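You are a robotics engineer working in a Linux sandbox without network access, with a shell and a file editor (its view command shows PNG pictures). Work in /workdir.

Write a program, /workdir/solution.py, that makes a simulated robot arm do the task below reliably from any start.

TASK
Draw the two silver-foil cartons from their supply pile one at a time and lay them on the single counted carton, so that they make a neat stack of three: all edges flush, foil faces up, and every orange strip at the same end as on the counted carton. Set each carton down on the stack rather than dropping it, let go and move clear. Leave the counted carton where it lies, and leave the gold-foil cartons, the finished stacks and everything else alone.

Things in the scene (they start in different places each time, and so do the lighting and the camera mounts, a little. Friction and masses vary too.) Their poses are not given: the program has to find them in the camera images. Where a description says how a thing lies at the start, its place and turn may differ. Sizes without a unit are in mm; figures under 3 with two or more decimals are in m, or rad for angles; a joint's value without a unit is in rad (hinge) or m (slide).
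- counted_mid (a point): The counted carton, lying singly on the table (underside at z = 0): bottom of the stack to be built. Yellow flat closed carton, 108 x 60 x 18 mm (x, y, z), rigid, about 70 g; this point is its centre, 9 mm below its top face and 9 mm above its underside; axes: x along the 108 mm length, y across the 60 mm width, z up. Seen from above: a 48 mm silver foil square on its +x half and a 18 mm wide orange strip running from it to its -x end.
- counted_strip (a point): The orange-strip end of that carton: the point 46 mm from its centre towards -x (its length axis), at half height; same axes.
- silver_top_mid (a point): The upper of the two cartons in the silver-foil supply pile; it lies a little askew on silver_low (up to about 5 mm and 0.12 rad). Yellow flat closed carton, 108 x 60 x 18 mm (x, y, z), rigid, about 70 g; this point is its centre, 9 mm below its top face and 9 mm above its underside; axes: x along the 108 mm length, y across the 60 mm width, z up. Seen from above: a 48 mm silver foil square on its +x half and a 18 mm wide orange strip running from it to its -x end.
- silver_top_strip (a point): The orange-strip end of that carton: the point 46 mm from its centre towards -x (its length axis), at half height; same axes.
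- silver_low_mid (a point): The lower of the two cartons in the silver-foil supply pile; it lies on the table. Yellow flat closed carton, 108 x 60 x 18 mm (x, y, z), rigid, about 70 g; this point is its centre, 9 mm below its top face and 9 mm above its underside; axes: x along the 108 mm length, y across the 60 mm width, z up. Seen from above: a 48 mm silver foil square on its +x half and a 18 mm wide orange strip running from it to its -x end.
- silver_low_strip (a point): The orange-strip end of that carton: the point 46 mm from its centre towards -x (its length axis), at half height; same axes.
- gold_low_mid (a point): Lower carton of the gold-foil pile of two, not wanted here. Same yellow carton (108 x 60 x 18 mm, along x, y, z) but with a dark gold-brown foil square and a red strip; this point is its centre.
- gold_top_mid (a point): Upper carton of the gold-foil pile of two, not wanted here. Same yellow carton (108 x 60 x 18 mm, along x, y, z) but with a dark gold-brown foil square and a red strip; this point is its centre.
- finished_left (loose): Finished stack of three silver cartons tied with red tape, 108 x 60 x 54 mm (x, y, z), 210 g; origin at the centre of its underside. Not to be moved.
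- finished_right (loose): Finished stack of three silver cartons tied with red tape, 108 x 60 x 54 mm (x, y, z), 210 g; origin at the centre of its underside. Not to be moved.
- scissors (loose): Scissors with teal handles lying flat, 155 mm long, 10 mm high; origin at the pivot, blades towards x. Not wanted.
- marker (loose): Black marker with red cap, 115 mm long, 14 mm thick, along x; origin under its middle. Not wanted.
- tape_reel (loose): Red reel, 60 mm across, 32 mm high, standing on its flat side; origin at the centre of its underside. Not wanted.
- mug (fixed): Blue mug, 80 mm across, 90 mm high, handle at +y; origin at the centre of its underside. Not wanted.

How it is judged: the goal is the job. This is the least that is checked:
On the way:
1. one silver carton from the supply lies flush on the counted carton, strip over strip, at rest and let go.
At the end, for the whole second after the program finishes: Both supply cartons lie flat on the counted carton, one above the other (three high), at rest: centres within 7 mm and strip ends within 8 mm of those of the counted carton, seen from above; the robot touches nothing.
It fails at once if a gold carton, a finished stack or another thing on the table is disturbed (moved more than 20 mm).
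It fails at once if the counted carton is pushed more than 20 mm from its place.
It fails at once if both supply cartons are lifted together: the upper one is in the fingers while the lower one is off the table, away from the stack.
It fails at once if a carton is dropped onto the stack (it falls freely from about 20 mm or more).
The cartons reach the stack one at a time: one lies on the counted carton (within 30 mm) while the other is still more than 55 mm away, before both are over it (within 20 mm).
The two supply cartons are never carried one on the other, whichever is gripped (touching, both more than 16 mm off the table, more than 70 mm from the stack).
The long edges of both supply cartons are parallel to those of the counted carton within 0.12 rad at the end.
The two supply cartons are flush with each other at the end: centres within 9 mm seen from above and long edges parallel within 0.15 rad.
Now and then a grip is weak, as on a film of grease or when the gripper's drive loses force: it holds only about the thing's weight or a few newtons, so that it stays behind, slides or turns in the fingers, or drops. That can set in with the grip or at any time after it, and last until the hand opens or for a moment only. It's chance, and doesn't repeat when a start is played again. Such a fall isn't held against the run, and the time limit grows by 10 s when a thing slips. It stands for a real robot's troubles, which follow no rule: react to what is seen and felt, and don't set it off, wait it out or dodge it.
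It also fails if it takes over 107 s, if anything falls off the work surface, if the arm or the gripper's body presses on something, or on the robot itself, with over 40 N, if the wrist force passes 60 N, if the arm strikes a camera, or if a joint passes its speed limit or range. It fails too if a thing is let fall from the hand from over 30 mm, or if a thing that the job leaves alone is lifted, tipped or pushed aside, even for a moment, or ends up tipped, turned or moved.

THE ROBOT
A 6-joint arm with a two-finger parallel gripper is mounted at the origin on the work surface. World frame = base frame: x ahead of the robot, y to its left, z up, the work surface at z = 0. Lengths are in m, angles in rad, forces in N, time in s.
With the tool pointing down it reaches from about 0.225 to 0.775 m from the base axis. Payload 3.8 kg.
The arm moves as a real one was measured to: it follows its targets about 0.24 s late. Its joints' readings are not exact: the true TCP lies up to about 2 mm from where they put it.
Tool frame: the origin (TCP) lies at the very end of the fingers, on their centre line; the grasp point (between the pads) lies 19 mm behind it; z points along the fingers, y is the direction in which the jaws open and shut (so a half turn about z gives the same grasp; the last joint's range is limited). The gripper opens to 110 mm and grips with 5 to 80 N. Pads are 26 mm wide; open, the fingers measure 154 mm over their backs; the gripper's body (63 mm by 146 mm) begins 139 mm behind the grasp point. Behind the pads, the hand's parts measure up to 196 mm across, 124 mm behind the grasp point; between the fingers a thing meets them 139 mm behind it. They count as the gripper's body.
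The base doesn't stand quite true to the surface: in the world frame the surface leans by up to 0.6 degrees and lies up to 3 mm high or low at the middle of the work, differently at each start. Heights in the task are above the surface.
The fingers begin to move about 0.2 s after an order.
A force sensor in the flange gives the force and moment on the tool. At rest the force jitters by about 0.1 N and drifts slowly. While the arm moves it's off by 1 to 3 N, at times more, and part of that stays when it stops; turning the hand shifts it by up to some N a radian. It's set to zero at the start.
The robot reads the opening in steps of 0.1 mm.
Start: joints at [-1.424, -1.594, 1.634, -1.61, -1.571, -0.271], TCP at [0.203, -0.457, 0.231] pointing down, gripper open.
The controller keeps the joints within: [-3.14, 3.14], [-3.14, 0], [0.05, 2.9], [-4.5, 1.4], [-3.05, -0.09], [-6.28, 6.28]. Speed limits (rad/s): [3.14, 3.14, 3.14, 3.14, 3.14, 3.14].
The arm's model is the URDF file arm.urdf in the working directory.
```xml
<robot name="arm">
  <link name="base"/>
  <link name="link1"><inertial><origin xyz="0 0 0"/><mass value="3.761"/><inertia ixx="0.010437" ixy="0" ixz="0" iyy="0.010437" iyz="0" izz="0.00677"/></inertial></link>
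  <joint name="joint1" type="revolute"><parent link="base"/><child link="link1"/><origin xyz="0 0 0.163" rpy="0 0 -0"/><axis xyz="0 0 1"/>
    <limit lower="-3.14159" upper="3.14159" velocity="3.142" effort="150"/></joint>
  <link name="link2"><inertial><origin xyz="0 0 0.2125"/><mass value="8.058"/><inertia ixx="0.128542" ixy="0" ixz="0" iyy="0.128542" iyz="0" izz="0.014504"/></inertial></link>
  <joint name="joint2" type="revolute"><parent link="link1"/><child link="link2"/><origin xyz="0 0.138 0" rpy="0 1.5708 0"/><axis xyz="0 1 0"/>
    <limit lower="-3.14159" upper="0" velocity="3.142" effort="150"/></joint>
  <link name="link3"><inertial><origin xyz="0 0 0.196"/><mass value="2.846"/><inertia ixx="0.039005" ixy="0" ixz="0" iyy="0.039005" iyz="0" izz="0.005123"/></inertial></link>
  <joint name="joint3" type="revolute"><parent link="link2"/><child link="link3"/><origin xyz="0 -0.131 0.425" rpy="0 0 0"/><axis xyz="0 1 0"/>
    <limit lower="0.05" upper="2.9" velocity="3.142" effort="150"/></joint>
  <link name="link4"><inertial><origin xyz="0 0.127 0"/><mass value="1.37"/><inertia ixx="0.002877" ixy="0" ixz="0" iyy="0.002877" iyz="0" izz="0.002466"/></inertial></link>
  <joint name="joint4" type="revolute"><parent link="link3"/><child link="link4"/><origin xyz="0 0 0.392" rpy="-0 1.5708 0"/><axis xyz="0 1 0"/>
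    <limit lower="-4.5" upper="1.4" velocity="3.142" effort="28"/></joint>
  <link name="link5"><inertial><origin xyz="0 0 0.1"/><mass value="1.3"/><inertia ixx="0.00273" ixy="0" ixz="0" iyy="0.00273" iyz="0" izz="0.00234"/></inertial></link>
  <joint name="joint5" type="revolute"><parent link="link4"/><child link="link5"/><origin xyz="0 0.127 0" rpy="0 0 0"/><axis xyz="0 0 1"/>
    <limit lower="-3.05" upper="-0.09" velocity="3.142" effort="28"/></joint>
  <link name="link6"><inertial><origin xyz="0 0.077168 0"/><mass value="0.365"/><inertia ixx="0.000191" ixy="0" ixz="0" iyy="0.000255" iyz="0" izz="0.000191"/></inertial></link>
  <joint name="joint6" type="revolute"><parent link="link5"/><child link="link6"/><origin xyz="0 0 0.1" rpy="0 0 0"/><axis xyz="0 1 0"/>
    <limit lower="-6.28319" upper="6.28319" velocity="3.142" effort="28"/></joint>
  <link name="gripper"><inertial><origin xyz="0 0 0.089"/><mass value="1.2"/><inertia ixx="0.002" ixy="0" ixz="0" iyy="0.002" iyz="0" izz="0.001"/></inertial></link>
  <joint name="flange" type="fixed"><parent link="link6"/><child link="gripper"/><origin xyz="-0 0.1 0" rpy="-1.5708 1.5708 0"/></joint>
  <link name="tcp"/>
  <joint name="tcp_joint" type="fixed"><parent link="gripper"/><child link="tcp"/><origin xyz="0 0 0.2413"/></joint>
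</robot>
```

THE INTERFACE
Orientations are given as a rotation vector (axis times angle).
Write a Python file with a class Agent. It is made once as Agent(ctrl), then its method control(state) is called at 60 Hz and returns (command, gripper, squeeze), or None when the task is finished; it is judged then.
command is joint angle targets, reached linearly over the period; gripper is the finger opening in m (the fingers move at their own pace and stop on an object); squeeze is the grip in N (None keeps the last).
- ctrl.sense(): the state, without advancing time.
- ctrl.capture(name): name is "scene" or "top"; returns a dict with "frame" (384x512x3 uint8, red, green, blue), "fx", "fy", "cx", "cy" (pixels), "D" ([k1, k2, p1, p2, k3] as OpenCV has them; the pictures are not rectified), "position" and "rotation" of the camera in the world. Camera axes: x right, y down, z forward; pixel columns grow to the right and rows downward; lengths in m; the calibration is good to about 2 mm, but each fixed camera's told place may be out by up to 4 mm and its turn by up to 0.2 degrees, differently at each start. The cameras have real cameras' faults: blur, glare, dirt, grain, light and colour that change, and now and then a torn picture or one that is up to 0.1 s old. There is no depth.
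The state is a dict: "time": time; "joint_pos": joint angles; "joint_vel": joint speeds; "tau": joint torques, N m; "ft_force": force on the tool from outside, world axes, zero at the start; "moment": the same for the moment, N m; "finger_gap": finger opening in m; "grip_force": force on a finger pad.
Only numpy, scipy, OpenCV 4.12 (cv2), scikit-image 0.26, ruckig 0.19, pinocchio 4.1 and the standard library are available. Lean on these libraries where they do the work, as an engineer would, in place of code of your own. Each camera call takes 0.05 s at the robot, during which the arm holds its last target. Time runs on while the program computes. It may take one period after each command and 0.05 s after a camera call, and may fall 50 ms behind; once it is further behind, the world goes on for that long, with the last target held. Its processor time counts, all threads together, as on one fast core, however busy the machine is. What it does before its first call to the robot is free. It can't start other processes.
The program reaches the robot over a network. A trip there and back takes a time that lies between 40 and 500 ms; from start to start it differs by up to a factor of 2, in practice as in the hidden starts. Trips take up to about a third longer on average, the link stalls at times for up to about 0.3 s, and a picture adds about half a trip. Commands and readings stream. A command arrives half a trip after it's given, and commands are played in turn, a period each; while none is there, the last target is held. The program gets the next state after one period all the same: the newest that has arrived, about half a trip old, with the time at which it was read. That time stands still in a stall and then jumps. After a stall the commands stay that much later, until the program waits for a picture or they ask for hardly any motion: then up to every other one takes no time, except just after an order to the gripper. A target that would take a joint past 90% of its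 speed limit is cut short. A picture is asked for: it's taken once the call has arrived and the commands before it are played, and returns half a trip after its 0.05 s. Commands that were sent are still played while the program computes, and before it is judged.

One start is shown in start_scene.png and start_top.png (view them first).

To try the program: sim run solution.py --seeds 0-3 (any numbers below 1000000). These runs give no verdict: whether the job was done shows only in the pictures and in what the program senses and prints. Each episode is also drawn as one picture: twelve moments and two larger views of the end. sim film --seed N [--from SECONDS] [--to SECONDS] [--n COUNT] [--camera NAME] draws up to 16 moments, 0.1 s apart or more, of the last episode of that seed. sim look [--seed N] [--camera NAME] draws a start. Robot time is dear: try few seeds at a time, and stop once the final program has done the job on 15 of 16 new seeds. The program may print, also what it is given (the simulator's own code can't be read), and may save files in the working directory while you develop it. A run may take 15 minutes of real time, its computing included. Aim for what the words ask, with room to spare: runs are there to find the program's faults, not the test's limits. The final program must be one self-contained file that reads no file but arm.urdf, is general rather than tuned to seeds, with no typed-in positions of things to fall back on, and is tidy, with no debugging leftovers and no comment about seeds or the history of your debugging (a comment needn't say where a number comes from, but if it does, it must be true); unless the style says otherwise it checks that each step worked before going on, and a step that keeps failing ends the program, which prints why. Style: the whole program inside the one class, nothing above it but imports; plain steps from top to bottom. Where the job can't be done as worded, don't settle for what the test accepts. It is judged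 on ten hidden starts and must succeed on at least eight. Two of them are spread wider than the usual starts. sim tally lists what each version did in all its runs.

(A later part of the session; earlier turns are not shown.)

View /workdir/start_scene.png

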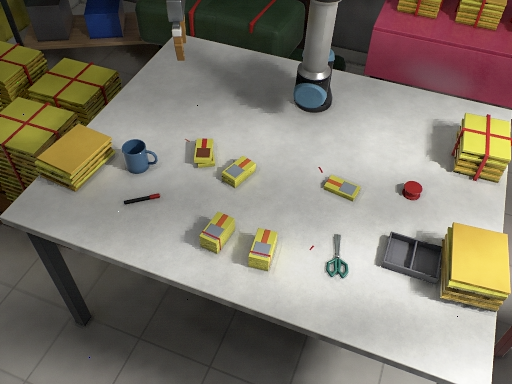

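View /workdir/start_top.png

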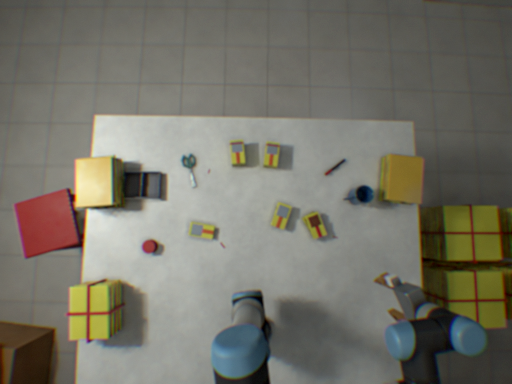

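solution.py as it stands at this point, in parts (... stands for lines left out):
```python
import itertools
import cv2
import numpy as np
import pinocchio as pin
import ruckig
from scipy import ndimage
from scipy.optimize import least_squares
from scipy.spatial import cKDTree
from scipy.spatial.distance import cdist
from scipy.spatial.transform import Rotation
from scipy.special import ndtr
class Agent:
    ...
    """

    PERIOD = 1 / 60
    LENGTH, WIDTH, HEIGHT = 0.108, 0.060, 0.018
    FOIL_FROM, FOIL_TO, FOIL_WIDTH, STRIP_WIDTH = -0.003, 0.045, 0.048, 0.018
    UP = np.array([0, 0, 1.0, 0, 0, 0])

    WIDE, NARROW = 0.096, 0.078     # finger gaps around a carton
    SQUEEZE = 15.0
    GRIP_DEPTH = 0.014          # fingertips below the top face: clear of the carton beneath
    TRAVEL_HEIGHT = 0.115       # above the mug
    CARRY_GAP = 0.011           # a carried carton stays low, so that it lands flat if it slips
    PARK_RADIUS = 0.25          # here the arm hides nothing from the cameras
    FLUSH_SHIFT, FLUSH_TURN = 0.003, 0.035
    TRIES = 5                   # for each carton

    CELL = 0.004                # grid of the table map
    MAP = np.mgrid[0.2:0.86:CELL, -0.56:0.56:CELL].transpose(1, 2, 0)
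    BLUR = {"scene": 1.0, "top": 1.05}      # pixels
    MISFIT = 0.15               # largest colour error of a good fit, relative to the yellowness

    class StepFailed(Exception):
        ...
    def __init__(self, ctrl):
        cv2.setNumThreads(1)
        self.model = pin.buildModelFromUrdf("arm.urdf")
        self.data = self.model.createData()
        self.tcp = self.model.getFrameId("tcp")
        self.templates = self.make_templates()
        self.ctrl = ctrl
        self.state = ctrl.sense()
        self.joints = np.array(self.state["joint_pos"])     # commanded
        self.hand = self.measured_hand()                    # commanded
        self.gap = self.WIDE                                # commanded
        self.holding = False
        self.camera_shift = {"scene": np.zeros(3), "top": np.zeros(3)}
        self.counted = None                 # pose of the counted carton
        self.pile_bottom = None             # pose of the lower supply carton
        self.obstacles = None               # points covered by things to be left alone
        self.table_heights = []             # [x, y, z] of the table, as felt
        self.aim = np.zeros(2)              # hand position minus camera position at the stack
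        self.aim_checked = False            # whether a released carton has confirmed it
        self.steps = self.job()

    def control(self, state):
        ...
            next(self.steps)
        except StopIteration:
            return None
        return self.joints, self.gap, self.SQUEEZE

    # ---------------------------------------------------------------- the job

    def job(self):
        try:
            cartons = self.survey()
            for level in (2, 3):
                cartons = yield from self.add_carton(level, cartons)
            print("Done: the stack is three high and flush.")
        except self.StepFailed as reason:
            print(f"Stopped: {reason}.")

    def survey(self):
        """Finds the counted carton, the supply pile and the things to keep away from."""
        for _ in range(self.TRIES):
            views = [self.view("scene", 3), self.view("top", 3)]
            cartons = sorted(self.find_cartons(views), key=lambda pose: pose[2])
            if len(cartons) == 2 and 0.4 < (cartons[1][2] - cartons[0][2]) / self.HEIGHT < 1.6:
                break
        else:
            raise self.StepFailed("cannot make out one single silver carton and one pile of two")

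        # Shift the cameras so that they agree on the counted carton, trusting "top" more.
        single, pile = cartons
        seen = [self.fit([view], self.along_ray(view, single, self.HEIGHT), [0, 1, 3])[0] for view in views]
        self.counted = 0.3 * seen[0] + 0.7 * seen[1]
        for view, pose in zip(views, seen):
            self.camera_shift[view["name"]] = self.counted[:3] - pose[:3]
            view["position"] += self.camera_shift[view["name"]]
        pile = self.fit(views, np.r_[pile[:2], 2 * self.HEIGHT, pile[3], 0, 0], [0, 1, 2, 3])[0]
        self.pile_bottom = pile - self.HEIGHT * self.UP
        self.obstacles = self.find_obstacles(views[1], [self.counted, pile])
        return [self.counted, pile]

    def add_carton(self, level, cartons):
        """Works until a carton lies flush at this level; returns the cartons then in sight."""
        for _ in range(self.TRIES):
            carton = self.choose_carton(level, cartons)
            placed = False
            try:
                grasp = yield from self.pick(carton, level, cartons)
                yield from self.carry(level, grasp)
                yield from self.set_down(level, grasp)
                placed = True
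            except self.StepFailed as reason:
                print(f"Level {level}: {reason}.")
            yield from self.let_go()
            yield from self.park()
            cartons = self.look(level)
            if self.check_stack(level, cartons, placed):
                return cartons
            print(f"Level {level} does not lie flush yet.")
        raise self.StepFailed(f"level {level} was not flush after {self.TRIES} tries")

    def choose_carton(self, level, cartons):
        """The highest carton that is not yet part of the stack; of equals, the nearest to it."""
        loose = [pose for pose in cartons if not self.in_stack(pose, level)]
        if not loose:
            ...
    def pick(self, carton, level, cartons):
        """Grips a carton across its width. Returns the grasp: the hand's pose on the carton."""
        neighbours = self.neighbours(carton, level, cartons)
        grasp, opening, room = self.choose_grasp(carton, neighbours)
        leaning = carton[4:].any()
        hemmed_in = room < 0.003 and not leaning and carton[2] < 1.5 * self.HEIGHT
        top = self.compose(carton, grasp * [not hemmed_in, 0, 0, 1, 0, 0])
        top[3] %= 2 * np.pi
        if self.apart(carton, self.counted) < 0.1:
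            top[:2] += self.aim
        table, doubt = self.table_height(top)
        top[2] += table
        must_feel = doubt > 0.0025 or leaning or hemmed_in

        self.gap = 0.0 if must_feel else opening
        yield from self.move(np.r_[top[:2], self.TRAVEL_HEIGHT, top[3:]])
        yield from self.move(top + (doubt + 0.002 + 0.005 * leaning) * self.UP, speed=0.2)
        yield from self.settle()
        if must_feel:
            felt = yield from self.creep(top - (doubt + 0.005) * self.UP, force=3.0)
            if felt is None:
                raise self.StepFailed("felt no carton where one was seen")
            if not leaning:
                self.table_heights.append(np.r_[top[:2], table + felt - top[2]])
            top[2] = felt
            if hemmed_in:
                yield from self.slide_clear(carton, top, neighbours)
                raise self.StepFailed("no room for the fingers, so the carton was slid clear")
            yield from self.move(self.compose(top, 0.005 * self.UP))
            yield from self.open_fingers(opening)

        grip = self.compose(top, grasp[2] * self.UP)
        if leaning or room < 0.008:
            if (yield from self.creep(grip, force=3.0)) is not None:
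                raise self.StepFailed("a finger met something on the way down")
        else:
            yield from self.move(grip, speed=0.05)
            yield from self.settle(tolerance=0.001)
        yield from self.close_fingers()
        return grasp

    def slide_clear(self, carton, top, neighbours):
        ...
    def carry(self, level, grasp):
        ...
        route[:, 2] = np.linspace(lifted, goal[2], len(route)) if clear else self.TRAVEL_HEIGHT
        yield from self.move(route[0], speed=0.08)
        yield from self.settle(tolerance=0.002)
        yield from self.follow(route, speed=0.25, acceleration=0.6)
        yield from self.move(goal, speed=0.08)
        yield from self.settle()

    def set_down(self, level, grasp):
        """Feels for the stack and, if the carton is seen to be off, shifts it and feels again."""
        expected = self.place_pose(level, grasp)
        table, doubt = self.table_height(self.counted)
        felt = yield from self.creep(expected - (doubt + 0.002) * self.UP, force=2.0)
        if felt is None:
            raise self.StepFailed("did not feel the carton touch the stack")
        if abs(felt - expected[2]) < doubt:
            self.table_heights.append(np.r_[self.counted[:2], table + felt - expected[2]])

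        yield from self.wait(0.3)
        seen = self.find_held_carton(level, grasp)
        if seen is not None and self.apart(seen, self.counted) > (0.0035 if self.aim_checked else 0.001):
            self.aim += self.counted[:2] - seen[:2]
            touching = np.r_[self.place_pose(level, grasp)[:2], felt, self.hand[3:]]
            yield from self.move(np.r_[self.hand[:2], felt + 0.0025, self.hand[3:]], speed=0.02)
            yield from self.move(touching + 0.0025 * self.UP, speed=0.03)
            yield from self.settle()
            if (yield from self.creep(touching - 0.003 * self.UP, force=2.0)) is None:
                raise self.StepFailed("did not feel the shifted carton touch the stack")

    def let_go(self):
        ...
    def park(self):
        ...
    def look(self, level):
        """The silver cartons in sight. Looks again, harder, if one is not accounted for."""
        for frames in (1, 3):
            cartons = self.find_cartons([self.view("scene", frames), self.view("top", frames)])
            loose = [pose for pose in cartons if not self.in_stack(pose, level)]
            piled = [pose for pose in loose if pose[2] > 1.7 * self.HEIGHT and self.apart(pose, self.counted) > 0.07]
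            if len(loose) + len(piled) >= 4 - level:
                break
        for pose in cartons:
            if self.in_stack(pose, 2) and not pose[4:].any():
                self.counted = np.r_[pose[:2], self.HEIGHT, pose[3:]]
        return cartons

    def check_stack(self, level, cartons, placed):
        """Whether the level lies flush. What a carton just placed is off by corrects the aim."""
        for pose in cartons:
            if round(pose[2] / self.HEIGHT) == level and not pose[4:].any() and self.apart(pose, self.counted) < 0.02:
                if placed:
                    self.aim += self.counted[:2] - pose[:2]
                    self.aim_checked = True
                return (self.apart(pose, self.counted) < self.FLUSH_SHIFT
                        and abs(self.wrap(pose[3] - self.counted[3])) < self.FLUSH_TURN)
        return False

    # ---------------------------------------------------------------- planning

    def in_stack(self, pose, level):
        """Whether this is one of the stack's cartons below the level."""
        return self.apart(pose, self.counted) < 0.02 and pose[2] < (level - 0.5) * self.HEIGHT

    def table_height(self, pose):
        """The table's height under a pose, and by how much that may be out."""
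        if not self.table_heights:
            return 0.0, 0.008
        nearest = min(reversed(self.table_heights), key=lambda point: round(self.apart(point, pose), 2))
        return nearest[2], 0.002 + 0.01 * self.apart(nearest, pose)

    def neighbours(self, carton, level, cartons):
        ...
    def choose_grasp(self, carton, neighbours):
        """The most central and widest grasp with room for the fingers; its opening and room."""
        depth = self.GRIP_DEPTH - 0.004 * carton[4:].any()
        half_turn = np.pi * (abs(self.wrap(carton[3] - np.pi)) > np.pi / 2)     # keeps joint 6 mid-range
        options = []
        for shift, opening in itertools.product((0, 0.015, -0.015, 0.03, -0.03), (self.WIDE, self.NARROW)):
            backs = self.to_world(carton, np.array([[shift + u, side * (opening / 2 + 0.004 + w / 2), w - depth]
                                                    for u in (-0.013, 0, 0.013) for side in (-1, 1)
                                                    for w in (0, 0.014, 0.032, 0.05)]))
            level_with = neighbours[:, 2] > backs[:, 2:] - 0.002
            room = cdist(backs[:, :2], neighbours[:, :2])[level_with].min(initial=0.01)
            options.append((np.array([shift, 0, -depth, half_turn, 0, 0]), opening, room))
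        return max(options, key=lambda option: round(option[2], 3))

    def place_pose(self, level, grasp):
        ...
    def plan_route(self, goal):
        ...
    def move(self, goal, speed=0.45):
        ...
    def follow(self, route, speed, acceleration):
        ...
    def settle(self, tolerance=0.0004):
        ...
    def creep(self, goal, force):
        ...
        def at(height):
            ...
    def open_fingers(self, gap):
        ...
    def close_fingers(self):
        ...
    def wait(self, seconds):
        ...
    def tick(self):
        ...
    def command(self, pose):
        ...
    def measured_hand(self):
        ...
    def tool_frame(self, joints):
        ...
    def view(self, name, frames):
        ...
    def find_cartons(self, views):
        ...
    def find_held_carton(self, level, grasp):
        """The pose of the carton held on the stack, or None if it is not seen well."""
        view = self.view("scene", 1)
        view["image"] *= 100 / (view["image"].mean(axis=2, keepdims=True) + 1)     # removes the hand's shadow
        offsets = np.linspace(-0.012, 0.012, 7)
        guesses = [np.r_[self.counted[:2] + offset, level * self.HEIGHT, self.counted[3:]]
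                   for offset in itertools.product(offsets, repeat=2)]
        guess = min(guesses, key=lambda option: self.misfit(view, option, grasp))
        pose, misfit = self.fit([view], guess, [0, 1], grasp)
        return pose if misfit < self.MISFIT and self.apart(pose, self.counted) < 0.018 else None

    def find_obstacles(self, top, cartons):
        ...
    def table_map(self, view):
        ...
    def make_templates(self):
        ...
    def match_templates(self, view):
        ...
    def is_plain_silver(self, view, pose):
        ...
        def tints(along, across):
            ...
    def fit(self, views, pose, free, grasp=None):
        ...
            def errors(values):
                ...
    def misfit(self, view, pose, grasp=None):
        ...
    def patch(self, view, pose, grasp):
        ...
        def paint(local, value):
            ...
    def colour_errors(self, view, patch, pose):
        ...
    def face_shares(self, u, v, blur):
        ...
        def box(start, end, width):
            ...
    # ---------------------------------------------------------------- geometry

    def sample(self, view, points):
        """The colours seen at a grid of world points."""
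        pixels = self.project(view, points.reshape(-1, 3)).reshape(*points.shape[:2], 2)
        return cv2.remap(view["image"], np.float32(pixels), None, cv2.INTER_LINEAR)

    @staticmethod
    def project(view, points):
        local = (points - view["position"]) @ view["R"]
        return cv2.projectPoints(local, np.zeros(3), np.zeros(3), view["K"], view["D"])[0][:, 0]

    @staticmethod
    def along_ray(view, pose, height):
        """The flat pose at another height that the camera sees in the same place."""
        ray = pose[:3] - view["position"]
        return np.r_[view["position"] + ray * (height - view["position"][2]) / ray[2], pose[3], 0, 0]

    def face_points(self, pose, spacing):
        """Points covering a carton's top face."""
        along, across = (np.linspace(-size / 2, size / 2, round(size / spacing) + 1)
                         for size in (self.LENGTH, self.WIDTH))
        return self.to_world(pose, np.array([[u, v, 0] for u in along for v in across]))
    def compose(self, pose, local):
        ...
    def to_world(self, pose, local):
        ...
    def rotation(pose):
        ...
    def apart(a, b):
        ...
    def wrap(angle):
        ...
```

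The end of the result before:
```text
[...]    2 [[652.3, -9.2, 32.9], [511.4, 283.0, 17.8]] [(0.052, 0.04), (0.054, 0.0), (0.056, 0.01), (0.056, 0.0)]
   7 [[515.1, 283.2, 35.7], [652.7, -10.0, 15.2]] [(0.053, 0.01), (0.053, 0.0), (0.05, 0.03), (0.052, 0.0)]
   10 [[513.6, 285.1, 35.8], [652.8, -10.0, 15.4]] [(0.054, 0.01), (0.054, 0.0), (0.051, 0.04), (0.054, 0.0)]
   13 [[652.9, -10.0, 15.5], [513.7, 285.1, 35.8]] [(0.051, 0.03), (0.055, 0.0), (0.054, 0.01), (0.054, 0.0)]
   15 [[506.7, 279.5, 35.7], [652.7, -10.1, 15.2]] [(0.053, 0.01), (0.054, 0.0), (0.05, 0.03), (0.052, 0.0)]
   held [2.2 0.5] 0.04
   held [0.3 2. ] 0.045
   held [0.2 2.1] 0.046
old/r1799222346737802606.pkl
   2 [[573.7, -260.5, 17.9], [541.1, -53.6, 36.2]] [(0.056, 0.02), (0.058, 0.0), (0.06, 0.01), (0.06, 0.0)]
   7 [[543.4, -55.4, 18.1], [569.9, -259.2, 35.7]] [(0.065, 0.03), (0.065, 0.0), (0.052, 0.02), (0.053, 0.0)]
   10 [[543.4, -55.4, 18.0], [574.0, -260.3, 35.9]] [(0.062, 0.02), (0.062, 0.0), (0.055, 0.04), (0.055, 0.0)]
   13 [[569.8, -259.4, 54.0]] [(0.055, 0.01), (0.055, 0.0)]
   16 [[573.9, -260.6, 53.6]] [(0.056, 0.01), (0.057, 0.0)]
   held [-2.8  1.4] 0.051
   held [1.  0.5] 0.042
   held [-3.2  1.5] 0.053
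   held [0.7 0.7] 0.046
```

```bash
cd /workdir; cat > inj.py <<'E'

Dev=Agent
class Agent(Dev):
    done=False
    def set_down(s,level,grasp):
        if s.done or level!=LEVEL:
            yield from super().set_down(level,grasp); return
        s.done=True
        ref=s.pile_bottom if ATPILE else s.counted
        p=s.compose(ref,np.array([OFF[0],OFF[1],0,OFF[2]+grasp[3],0,0])); p[2]=s.hand[2]; p[3]=s.hand[3]+s.wrap(p[3]-s.hand[3])
        yield from s.move(p,speed=.2); yield from s.move(p-DOWN*s.UP,speed=.05); yield from s.settle()
        s.holding=False; s.gap=.075; yield from s.wait(1.)
        raise s.StepFailed('TEST drop')
E
t(){ (cat solution.py devtail.py; echo "LEVEL,ATPILE,OFF,DOWN=$2"; cat inj.py) > dev_$1.py; sim run dev_$1.py --seeds $3 > out_$1.txt; }
t A "2,0,(.01,.046,.1),.004" 20; t B "2,0,(.005,.068,.02),.006" 21; t C "3,0,(.075,.01,.3),.004" 22; t D "2,1,(-.07,.015,-.4),.003" 23; cat out_?.txt
```

```text
seed 20: ran (85.24 s, 3.7 s of it while the program computed)
  peaks (forces smoothed over 0.04 s; joint_speed as a share of its limit): {'wrist_N': 11.67, 'joint_speed': 0.71}
  printed:
       2.6 survey [array([0.3852, 0.3323, 0.018 , 4.6804, 0.    , 0.    ]), array([ 0.4509, -0.2868,  0.0425,  0.9869,  0.    ,  0.    ])]
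       9.5 felt 38.9 from 52.5 took 3.9
      12.4 grip 0.05808 15.0
    Level 2: TEST drop.
      24.1 look [([66.1, -615.5, 24.4], [2.452, 0.0, 0.0]), ([68.0, -12.5, 17.6], [0.001, 0.0, 0.0]), ([0.0, 0.0, 17.3], [0.0, 0.0, 0.0])]
    Level 2 does not lie flush yet.
      29.4 grip 0.05819 15.0
      37.9 felt 21.0 from 29.3 took 2.4
      38.5 held True [ 1.1 -2.8] 0.047
      40.5 felt 21.0 from 23.5 took 1.0
      44.5 look [([-0.5, -0.2, 35.4], [-0.003, 0.0, 0.0]), ([68.1, -12.4, 17.5], [0.0, 0.0, 0.0])]
      44.5 grasp (array([ 0.015,  0.   , -0.014,  0.   ,  0.   ,  0.   ]), 0.096, np.float64(0.0006136105667061224))
      49.7 felt 17.0 from 21.2 took 1.5
    Level 3: no room for the fingers, so the carton was slid clear.
      55.0 look [([108.1, -13.6, 18.4], [-0.002, 0.0, 0.0]), ([-1.4, -0.2, 34.7], [-0.004, 0.0, 0.0])]
    Level 3 does not lie flush yet.
      59.5 grip 0.05808 15.0
      65.6 felt 39.3 from 50.0 took 3.1
      66.3 held True [1.  2.7] 0.04
      70.0 look [([-0.1, 3.3, 53.6], [0.002, 0.0, 0.0])]
    Level 3 does not lie flush yet.
      74.1 grip 0.05808 15.0
      79.4 felt 39.4 from 50.3 took 3.3
      80.0 held True [ 1.1 -0.2] 0.039
      83.7 look [([-0.3, 0.1, 53.2], [0.0, 0.0, 0.0])]
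    Done: the stack is three high and flush.
    data/r1799222717841401387.pkl
seed 20 drawn, picture: /workdir/pics/film_15_20.png
1 run
seed 21: ran (75.62 s, 3.46 s of it while the program computed)
  peaks (forces smoothed over 0.04 s; joint_speed as a share of its limit): {'wrist_N': 12.93, 'joint_speed': 0.64}
  printed:
       3.3 survey [array([ 0.486 , -0.1158,  0.018 ,  2.9945,  0.    ,  0.    ]), array([0.5672, 0.1489, 0.0348, 0.0052, 0.    , 0.    ])]
       3.3 grasp (array([ 0.    ,  0.    , -0.014 ,  3.1416,  0.    ,  0.    ]), 0.078, np.float64(0.01))
       9.5 felt 38.0 from 44.8 took 2.7
      12.6 grip 0.05808 15.0
    Level 2: TEST drop.
      24.4 look [([82.6, 262.5, 16.8], [-3.004, 0.0, 0.0]), ([-13.1, -65.1, 18.0], [-0.041, 0.0, 0.0]), ([0.0, 0.0, 18.0], [0.0, 0.0, 0.0])]
    Level 2 does not lie flush yet.
      24.4 grasp (array([ 0.   ,  0.   , -0.014,  0.   ,  0.   ,  0.   ]), 0.096, np.float64(0.0005518377296678754))
      30.5 felt 22.2 from 28.6 took 2.5
    Level 2: no room for the fingers, so the carton was slid clear.
      36.3 look [([82.8, 262.7, 16.8], [-3.006, 0.0, 0.0]), ([-17.9, -105.0, 18.5], [-0.033, 0.0, 0.0]), ([0.0, 0.0, 18.0], [0.0, 0.0, 0.0])]
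    Level 2 does not lie flush yet.
      41.0 grip 0.05808 15.0
      47.5 felt 26.2 from 37.2 took 3.7
      48.1 held True [1.4 3.6] 0.036
      50.5 felt 26.2 from 28.7 took 1.2
      54.8 look [([82.8, 262.7, 16.8], [-3.006, 0.0, 0.0]), ([-0.9, -0.3, 36.2], [0.005, 0.0, 0.0])]
      54.8 grasp (array([-0.015 ,  0.    , -0.014 ,  3.1416,  0.    ,  0.    ]), 0.078, np.float64(0.01))
      59.6 grip 0.058300000000000005 15.0
      69.1 felt 44.3 from 55.2 took 3.7
      69.8 held True [ 2.  -0.2] 0.038
      74.2 look [([0.4, -0.0, 53.9], [-0.004, 0.0, 0.0])]
    Done: the stack is three high and flush.
    data/r1799222789748442351.pkl
seed 21 drawn, picture: /workdir/pics/film_16_21.png
1 run
seed 22: ran (76.46 s, 2.48 s of it while the program computed)
  peaks (forces smoothed over 0.04 s; joint_speed as a share of its limit): {'wrist_N': 15.87, 'joint_speed': 0.52}
  printed:
       3.9 survey [array([ 0.451 , -0.2042,  0.018 ,  0.7703,  0.    ,  0.    ]), array([0.4885, 0.2909, 0.0331, 3.4148, 0.    , 0.    ])]
      11.0 felt 35.0 from 43.1 took 3.1
      14.2 grip 0.05808 15.0
      24.1 felt 22.8 from 34.9 took 4.3
      24.9 held True [-5.5 -0.8] 0.032
      27.8 felt 21.4 from 25.3 took 1.7
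      32.5 look [([36.8, 493.4, 15.7], [2.577, 0.0, 0.0]), ([0.5, -0.3, 35.9], [-0.0, 0.0, 0.0])]
      38.3 grip 0.05808 15.0
    Level 3: TEST drop.
      50.7 look [([0.2, -0.7, 35.5], [-0.005, 0.0, 0.0]), ([71.2, 101.5, 16.6], [0.074, 0.0, 0.0])]
    Level 3 does not lie flush yet.
      56.8 felt 17.7 from 22.6 took 2.3
      59.9 grip 0.05819 15.0
      67.3 felt 40.5 from 51.8 took 4.1
      68.2 held True [3.9 3.6] 0.041
      70.6 felt 40.5 from 43.0 took 1.3
      75.0 look [([0.2, -0.5, 53.8], [-0.005, 0.0, 0.0])]
    Done: the stack is three high and flush.
    data/r1799222858414936238.pkl
seed 22 drawn, picture: /workdir/pics/film_17_22.png
1 run
seed 23: ran (70.87 s, 3.23 s of it while the program computed)
  peaks (forces smoothed over 0.04 s; joint_speed as a share of its limit): {'wrist_N': 9.9, 'joint_speed': 0.41}
  printed:
       2.8 survey [array([0.4741, 0.1856, 0.018 , 5.143 , 0.    , 0.    ]), array([ 0.6381, -0.0584,  0.0369,  0.2656,  0.    ,  0.    ])]
       8.5 felt 40.3 from 46.9 took 2.5
      11.4 grip 0.05808 15.0
    Level 2: TEST drop.
      25.9 look [([0.0, 0.0, 17.9], [0.0, 0.0, 0.0]), ([79.0, -250.7, 30.4], [1.035, -0.196, 0.06])]
    Level 2 does not lie flush yet.
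      31.7 felt 32.9 from 43.7 took 3.4
      36.9 felt 0.0 from 37.8 took 4.2
      38.0 grip 0.05797 15.0
      45.4 felt 28.8 from 40.4 took 3.3
      46.1 held True [-0.7 -3.4] 0.037
      48.2 felt 28.6 from 31.3 took 1.1
      52.3 look [([164.5, -242.8, 18.5], [1.324, 0.0, 0.0]), ([0.3, 0.2, 35.9], [0.006, 0.0, 0.0])]
      57.3 grip 0.05819 15.0
      64.9 felt 42.4 from 53.8 took 3.4
      65.5 held True [-0.  -0.4] 0.042
      69.5 look [([-0.3, -0.3, 53.9], [-0.003, 0.0, 0.0])]
    Done: the stack is three high and flush.
    data/r1799222931200218840.pkl
seed 23 drawn, picture: /workdir/pics/film_18_23.png
1 run
```

View /workdir/pics/film_18_23.png

View /workdir/pics/film_16_21.png

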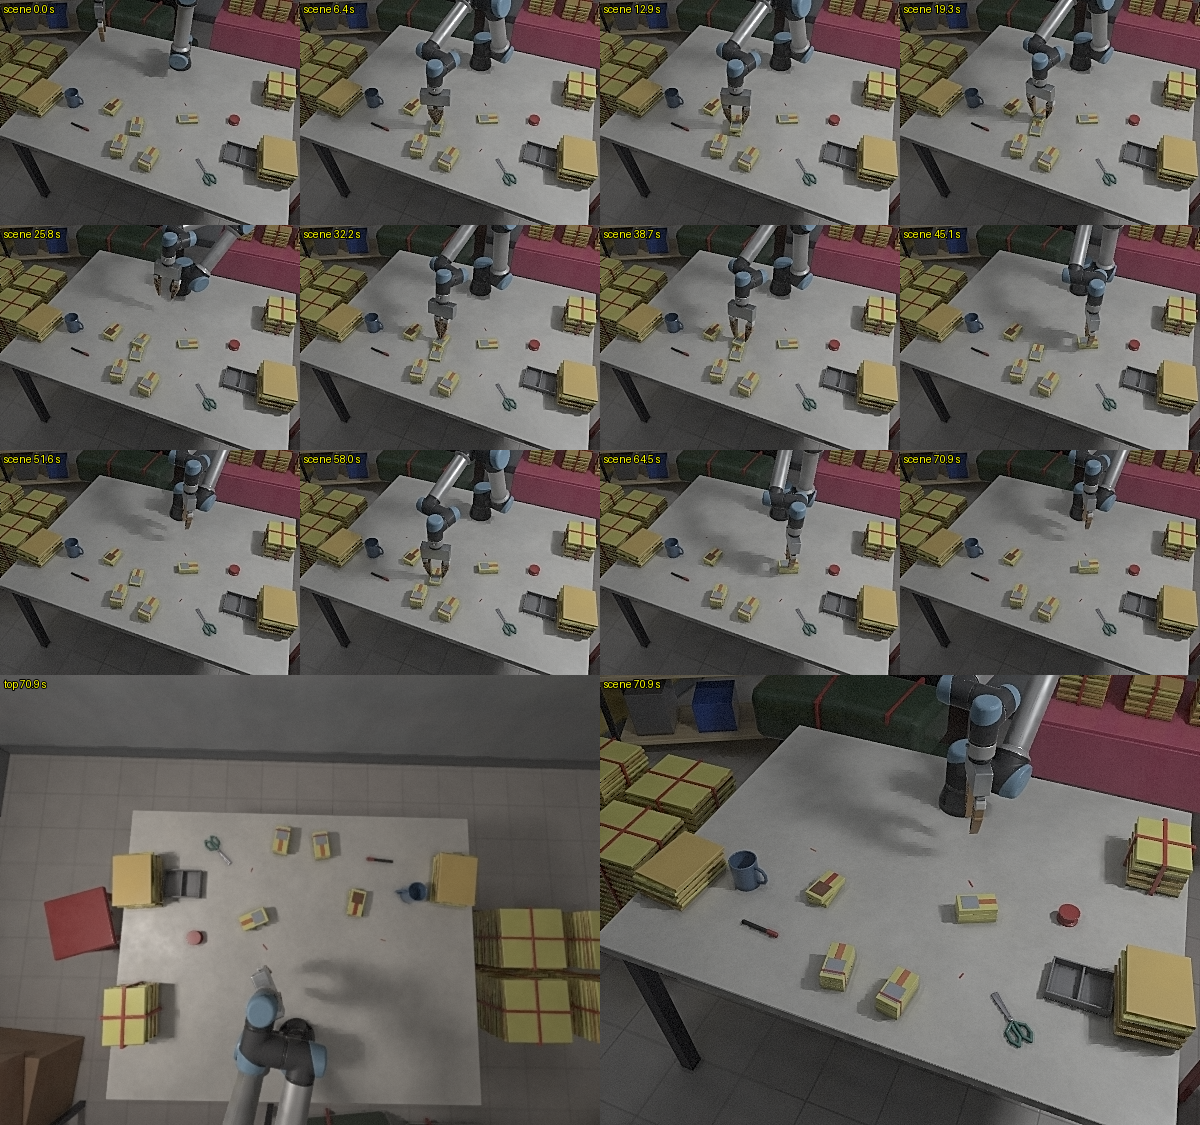

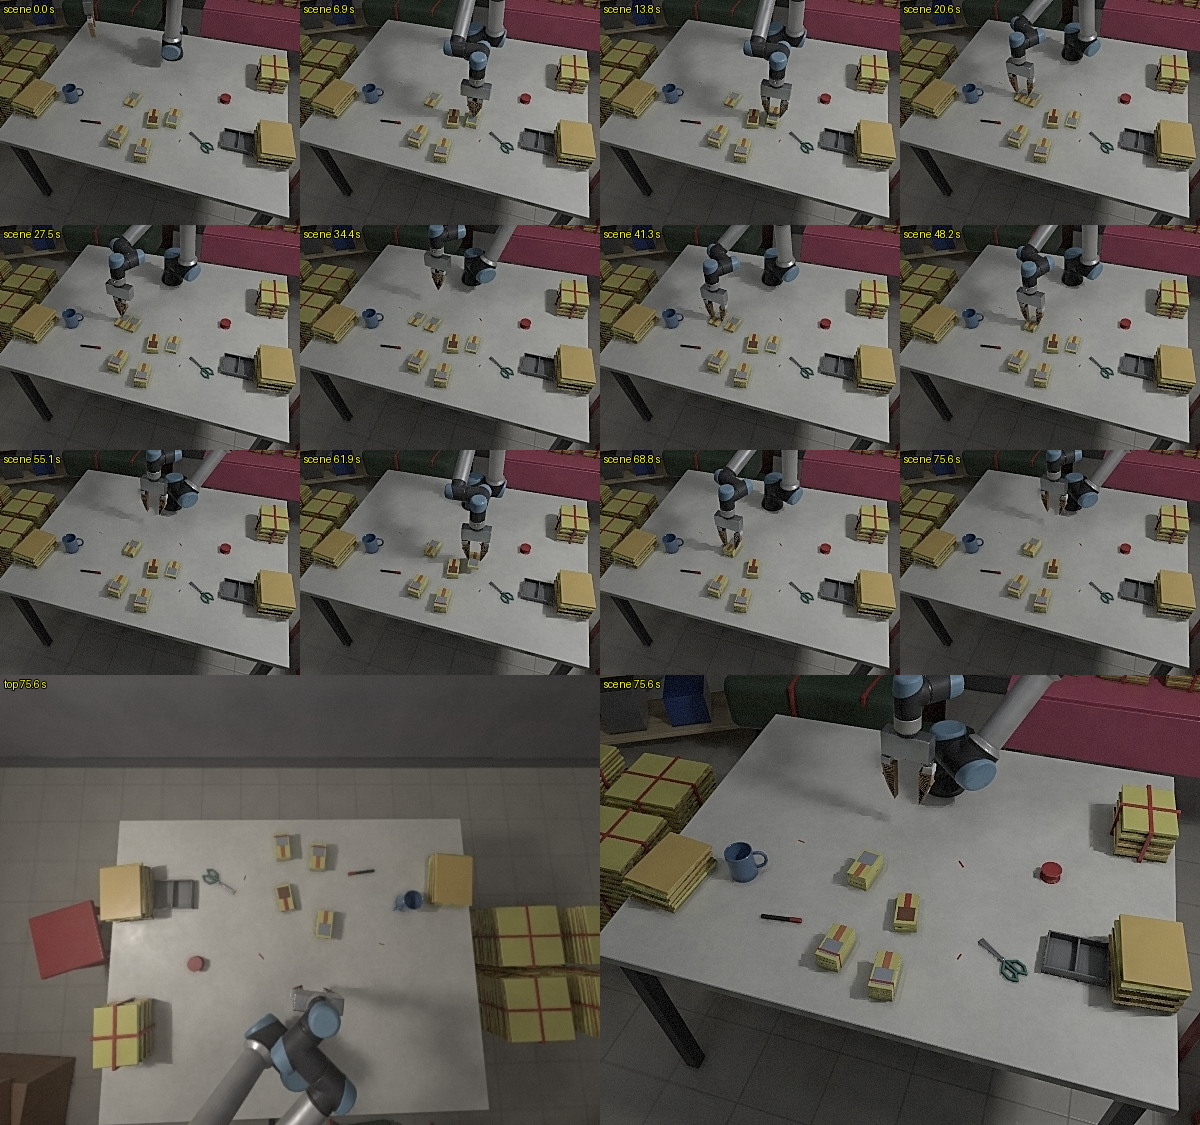

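```bash
cd /workdir; python - <<'E'
s=open('solution.py').read()
def rep(a,b):
    global s
    assert s.count(a)==1,a
    s=s.replace(a,b)
def between(a,b,new):
    global s
    i=s.index(a); j=s.index(b,i); s=s[:i]+new+s[j:]
rep('''    WIDE, NARROW = 0.096, 0.078     # finger gaps around a carton
''','''    WIDE, NARROW, RELEASE = 0.096, 0.078, 0.072     # finger gaps around a carton
''')
rep('''    TRIES = 5                   # for each carton
''','''    TRIES = 4                   # in a row, for any step
''')
rep('''        self.aim_checked = False            # whether a released carton has confirmed it
''','''        self.held_bias = np.zeros(2)        # where a held carton seems to be minus where it is
''')
between('    def job','    def survey','''    def job(self):
        try:
            cartons = self.survey()
            level, misses = 2, 0            # the counted carton is level 1
            while level <= 3:
                cartons = yield from self.add_carton(level, cartons)
                if self.is_flush(self.lying_at(level, cartons)):
                    level, misses = level + 1, 0
                    continue
                print(f"Level {level} does not lie flush yet.")
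                misses += 1
                if misses == self.TRIES:
                    raise self.StepFailed(f"level {level} was not flush after {misses} tries")
                if level == 3 and self.second_was_knocked(cartons):
                    level = 2
            print("Done: the stack is three high and flush.")
        except self.StepFailed as reason:
            print(f"Stopped: {reason}.")

''')
rep('0.4 < (cartons[1][2] - cartons[0][2]) / self.HEIGHT < 1.6','0.25 < (cartons[1][2] - cartons[0][2]) / self.HEIGHT < 1.75')
between('    def add_carton','    def pick','''    def add_carton(self, level, cartons):
        """One try at laying a carton at this level. Returns the cartons in sight afterwards."""
        carton = self.choose_carton(level, cartons)
        placed, seemed = False, None
        try:
            grasp = yield from self.pick(carton, level, cartons)
            yield from self.carry(level, grasp)
            seemed = yield from self.set_down(level, grasp)
            placed = True
        except self.StepFailed as reason:
            print(f"Level {level}: {reason}.")
        yield from self.let_go()
        yield from self.park()
        cartons = self.look(level)
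        if placed:
            self.learn_from(self.lying_at(level, cartons), seemed)
        return cartons

''')
rep('if leaning or room < 0.008:','if leaning or opening == self.NARROW or room < 0.008:')
between('    def set_down','        expected =','''    def set_down(self, level, grasp):
        """Feels for the stack and, if the carton is seen to be off, shifts it and feels again.
        Returns where the carton then seems to be, or None if it was not seen."""
''')
between('        seen = self.find_held','    def park','''        seemed = self.find_held_carton(level, grasp)
        if seemed is None or self.apart(seemed - self.held_bias, self.counted) < 0.0012:
            return seemed
        shift = self.counted[:2] - (seemed - self.held_bias)
        self.aim += shift
        touching = np.r_[self.hand[:2] + shift, felt, self.hand[3:]]
        yield from self.move(np.r_[self.hand[:2], felt + 0.0025, self.hand[3:]], speed=0.02)
        yield from self.move(touching + 0.0025 * self.UP, speed=0.03)
        yield from self.settle()
        if (yield from self.creep(touching - 0.004 * self.UP, force=2.0)) is None:
            raise self.StepFailed("did not feel the shifted carton touch the stack")
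        return seemed + shift

    def let_go(self):
        self.holding = False
        if 0 < self.gap < self.RELEASE:
            yield from self.open_fingers(self.RELEASE)

''')
between('    def check_stack','    def in_stack','''    def learn_from(self, pose, seemed):
        """Corrects the aim and the held-carton bias by where a released carton really lies."""
        if pose is not None:
            self.aim += self.counted[:2] - pose[:2]
            if seemed is not None and self.apart(seemed, pose) < 0.005:
                self.held_bias = seemed - pose[:2]

    # ---------------------------------------------------------------- judging and planning

    def lying_at(self, level, cartons):
        """The carton that lies flat on the stack at this level, or None."""
        return next((pose for pose in cartons if round(pose[2] / self.HEIGHT) == level
                     and not self.leans(pose) and self.apart(pose, self.counted) < 0.03), None)

    def is_flush(self, pose, slack=1.0):
        return (pose is not None and self.apart(pose, self.counted) < slack * self.FLUSH_SHIFT
                and abs(self.wrap(pose[3] - self.counted[3])) < slack * self.FLUSH_TURN)

    def second_was_knocked(self, cartons):
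        """Whether the carton at level 2 lies free and clearly out of line."""
        second = self.lying_at(2, cartons)
        return second is not None and not self.is_flush(second, 1.6) and not any(map(self.leans, cartons))

    def choose_carton(self, level, cartons):
        """The loose carton to take: a leaning one, or else the highest, or else the nearest."""
        loose = [pose for pose in cartons if not self.in_stack(pose, level)]
        if not loose:
            raise self.StepFailed("no loose silver carton lies foil up in sight")
        return max(loose, key=lambda pose: (self.leans(pose), round(pose[2] / self.HEIGHT),
                                            -self.apart(pose, self.counted)))

''')
rep('''The pose of the carton held on the stack, or None if it is not seen well."""''','''Where the carton held on the stack seems to be, or None if it is not seen well."""''')
rep('return pose if misfit <','return pose[:2] if misfit <')
s=s.replace('pose[4:].any()','self.leans(pose)').replace('carton[4:].any()','self.leans(carton)')
rep('''    @staticmethod
    def apart''','''    @staticmethod
    def leans(pose):
        return bool(pose[4:].any())

    @staticmethod
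    def apart''')
rep('return 0.0, 0.008','return 0.0, 0.009')
open('solution.py','w').write(s)
E
cat solution.py devtail.py - > dev_survey.py <<'E'

Dev=Agent
class Agent(Dev):
    def job(s):
        try: c=s.survey()
        except s.StepFailed as e:
            print('FAIL',e); return
        for lv,k in ((2,c[1]),(3,s.pile_bottom)):
            g,o,r=s.choose_grasp(k,s.neighbours(k,lv,c[:1])); s.hand=s.compose(k,g); s.plan_route(s.place_pose(lv,g))
        print('n',len(s.ctrl.shots)); return
        yield
E
mv data/r*.pkl old; sim run dev_survey.py --seeds 100-131 | grep -v -e peaks -e printed -e drawn -e data/r
```

```text
seed 100: ran (4.9 s, 0.91 s of it while the program computed)
       3.4 survey [array([ 0.4345, -0.2166,  0.018 ,  3.1421,  0.    ,  0.    ]), array([0.5327, 0.256 , 0.0329, 1.1247, 0.    , 0.    ])]
    n 6
seed 101: ran (3.98 s, 0.8 s of it while the program computed)
       2.5 survey [array([ 0.4484, -0.2164,  0.018 ,  3.3889,  0.    ,  0.    ]), array([ 0.6061, -0.0807,  0.0366,  0.6357,  0.    ,  0.    ])]
    n 6
seed 102: ran (4.18 s, 0.86 s of it while the program computed)
       2.7 survey [array([ 0.6446, -0.1003,  0.018 ,  4.0388,  0.    ,  0.    ]), array([ 0.4915, -0.1804,  0.0351,  5.8553,  0.    ,  0.    ])]
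    n 6
seed 103: ran (5.06 s, 0.88 s of it while the program computed)
       3.5 survey [array([ 0.4333, -0.1179,  0.018 ,  4.6118,  0.    ,  0.    ]), array([0.6081, 0.0972, 0.0366, 2.1625, 0.    , 0.    ])]
       3.5 ROUTE NOT CLEAR
       3.6 ROUTE NOT CLEAR
    n 6
seed 104: ran (3.79 s, 0.67 s of it while the program computed)
       2.4 survey [array([0.4167, 0.2982, 0.018 , 2.8492, 0.    , 0.    ]), array([ 0.4828, -0.1246,  0.0357,  1.0055,  0.    ,  0.    ])]
    n 6
seed 105: ran (4.71 s, 0.86 s of it while the program computed)
       3.2 survey [array([ 0.6075, -0.0774,  0.018 ,  2.5439,  0.    ,  0.    ]), array([0.6008, 0.2797, 0.0352, 5.8575, 0.    , 0.    ])]
    n 6
seed 106: ran (4.81 s, 0.79 s of it while the program computed)
       3.3 survey [array([ 0.5054, -0.3004,  0.018 ,  1.0032,  0.    ,  0.    ]), array([0.4716, 0.2806, 0.0394, 3.0986, 0.    , 0.    ])]
       3.3 grasp (array([-0.015,  0.   , -0.014,  0.   ,  0.   ,  0.   ]), 0.096, np.float64(0.01))
       3.3 ROUTE NOT CLEAR
       3.3 grasp (array([-0.015,  0.   , -0.014,  0.   ,  0.   ,  0.   ]), 0.096, np.float64(0.01))
       3.4 ROUTE NOT CLEAR
    n 6
seed 107: ran (5.58 s, 0.82 s of it while the program computed)
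       4.1 survey [array([ 0.4789, -0.1972,  0.018 ,  3.2836,  0.    ,  0.    ]), array([ 0.6568, -0.1096,  0.0348,  2.7092,  0.    ,  0.    ])]
    n 6
seed 108: ran (4.48 s, 0.9 s of it while the program computed)
       3.0 survey [array([ 0.3956, -0.2568,  0.018 ,  3.5835,  0.    ,  0.    ]), array([0.6116, 0.0129, 0.0369, 5.4601, 0.    , 0.    ])]
    n 6
seed 109: ran (5.22 s, 0.75 s of it while the program computed)
       3.8 survey [array([ 0.4181, -0.1447,  0.018 ,  2.9818,  0.    ,  0.    ]), array([0.3804, 0.3057, 0.0323, 1.9449, 0.    , 0.    ])]
       3.8 ROUTE NOT CLEAR
       3.8 ROUTE NOT CLEAR
    n 6
seed 110: ran (4.14 s, 0.77 s of it while the program computed)
       2.7 survey [array([ 0.5807, -0.2191,  0.018 ,  2.9756,  0.    ,  0.    ]), array([0.4922, 0.29  , 0.0319, 4.4401, 0.    , 0.    ])]
    n 6
seed 111: ran (3.99 s, 0.83 s of it while the program computed)
       2.5 survey [array([ 0.5297, -0.199 ,  0.018 ,  2.1397,  0.    ,  0.    ]), array([0.4635, 0.0972, 0.0355, 5.075 , 0.    , 0.    ])]
    n 6
seed 112: ran (4.67 s, 0.89 s of it while the program computed)
       3.2 survey [array([0.4041, 0.3225, 0.018 , 1.039 , 0.    , 0.    ]), array([ 0.4509, -0.2135,  0.0394, -0.0656,  0.    ,  0.    ])]
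    n 6
seed 113: ran (5.18 s, 0.8 s of it while the program computed)
       3.6 survey [array([0.6009, 0.0458, 0.018 , 4.1257, 0.    , 0.    ]), array([ 0.4966, -0.1967,  0.0353,  4.6936,  0.    ,  0.    ])]
    n 6
seed 114: ran (5.11 s, 0.82 s of it while the program computed)
       3.6 survey [array([ 0.6299, -0.0773,  0.018 , -0.0324,  0.    ,  0.    ]), array([0.4038, 0.1955, 0.0342, 2.8017, 0.    , 0.    ])]
       3.6 grasp (array([-0.015,  0.   , -0.014,  0.   ,  0.   ,  0.   ]), 0.096, np.float64(0.01))
       3.6 grasp (array([-0.015,  0.   , -0.014,  0.   ,  0.   ,  0.   ]), 0.096, np.float64(0.01))
    n 6
seed 115: ran (4.68 s, 0.84 s of it while the program computed)
       3.2 survey [array([0.6312, 0.084 , 0.018 , 0.8369, 0.    , 0.    ]), array([ 0.3799, -0.3366,  0.0378,  5.6308,  0.    ,  0.    ])]
    n 6
seed 116: ran (3.86 s, 0.67 s of it while the program computed)
       2.5 survey [array([ 0.5141, -0.2942,  0.018 ,  3.7565,  0.    ,  0.    ]), array([ 0.4989, -0.1083,  0.036 ,  5.9355,  0.    ,  0.    ])]
    n 6
seed 117: ran (3.96 s, 0.88 s of it while the program computed)
       2.5 survey [array([0.5978, 0.1269, 0.018 , 2.0043, 0.    , 0.    ]), array([0.4736, 0.0939, 0.0358, 4.2747, 0.    , 0.    ])]
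    n 6
seed 118: ran (5.01 s, 0.82 s of it while the program computed)
       3.5 survey [array([0.5903, 0.1966, 0.018 , 5.2325, 0.    , 0.    ]), array([0.5259, 0.0688, 0.0352, 4.0732, 0.    , 0.    ])]
    n 6
seed 119: ran (5.38 s, 0.86 s of it while the program computed)
       3.9 survey [array([ 0.6845, -0.0175,  0.018 ,  4.5331,  0.    ,  0.    ]), array([0.5993, 0.2357, 0.0368, 4.86  , 0.    , 0.    ])]
    n 6
seed 120: ran (4.58 s, 0.89 s of it while the program computed)
       3.1 survey [array([0.4915, 0.0887, 0.018 , 2.3726, 0.    , 0.    ]), array([ 0.6414, -0.0311,  0.0356,  5.1067,  0.    ,  0.    ])]
       3.1 grasp (array([ 0.    ,  0.    , -0.014 ,  3.1416,  0.    ,  0.    ]), 0.078, np.float64(0.01))
       3.1 grasp (array([ 0.015 ,  0.    , -0.014 ,  3.1416,  0.    ,  0.    ]), 0.096, np.float64(0.01))
    n 6
seed 121: ran (4.44 s, 0.79 s of it while the program computed)
       3.0 survey [array([0.426 , 0.174 , 0.018 , 6.1349, 0.    , 0.    ]), array([0.5206, 0.0829, 0.0357, 3.8627, 0.    , 0.    ])]
       3.0 grasp (array([ 0.   ,  0.   , -0.014,  0.   ,  0.   ,  0.   ]), 0.078, np.float64(0.01))
    n 6
seed 122: ran (4.62 s, 0.85 s of it while the program computed)
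       3.1 survey [array([ 0.5977, -0.2022,  0.018 ,  5.4418,  0.    ,  0.    ]), array([0.441 , 0.2265, 0.0353, 2.1611, 0.    , 0.    ])]
    n 6
seed 123: ran (4.86 s, 0.74 s of it while the program computed)
       3.4 survey [array([0.5913, 0.2266, 0.018 , 4.5005, 0.    , 0.    ]), array([0.5044, 0.0448, 0.0362, 5.828 , 0.    , 0.    ])]
    n 6
seed 124: ran (5.48 s, 0.85 s of it while the program computed)
       4.0 survey [array([0.4778, 0.1429, 0.018 , 5.2806, 0.    , 0.    ]), array([0.6122, 0.1436, 0.0337, 1.492 , 0.    , 0.    ])]
    n 6
seed 125: ran (4.34 s, 0.74 s of it while the program computed)
       2.9 survey [array([ 0.6356, -0.0988,  0.018 ,  0.9464,  0.    ,  0.    ]), array([0.5997, 0.1136, 0.0356, 4.2338, 0.    , 0.    ])]
    n 6
seed 126: ran (4.93 s, 0.82 s of it while the program computed)
       3.4 survey [array([0.5185, 0.1926, 0.018 , 0.6588, 0.    , 0.    ]), array([ 0.5607, -0.2912,  0.0401,  0.0913,  0.    ,  0.    ])]
    n 6
seed 127: ran (4.37 s, 0.78 s of it while the program computed)
       2.9 survey [array([ 0.4157, -0.2168,  0.018 ,  3.0512,  0.    ,  0.    ]), array([0.4449, 0.2322, 0.0354, 5.9407, 0.    , 0.    ])]
    n 6
seed 128: ran (4.38 s, 0.78 s of it while the program computed)
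       2.9 survey [array([ 0.4488, -0.323 ,  0.018 ,  1.962 ,  0.    ,  0.    ]), array([0.4617, 0.2792, 0.036 , 1.572 , 0.    , 0.    ])]
    n 6
seed 129: ran (4.77 s, 0.81 s of it while the program computed)
       3.3 survey [array([ 0.5078, -0.0258,  0.018 ,  1.1352,  0.    ,  0.    ]), array([0.4085, 0.278 , 0.0358, 0.7742, 0.    , 0.    ])]
    n 6
seed 130: ran (4.85 s, 0.74 s of it while the program computed)
       3.3 survey [array([0.4694, 0.2314, 0.018 , 0.9943, 0.    , 0.    ]), array([ 0.4204, -0.221 ,  0.0348,  2.4363,  0.    ,  0.    ])]
    n 6
seed 131: ran (4.37 s, 0.8 s of it while the program computed)
       2.9 survey [array([ 0.4601, -0.1677,  0.018 ,  3.8544,  0.    ,  0.    ]), array([0.5263, 0.2528, 0.0368, 0.1326, 0.    , 0.    ])]
    n 6
32 run
```

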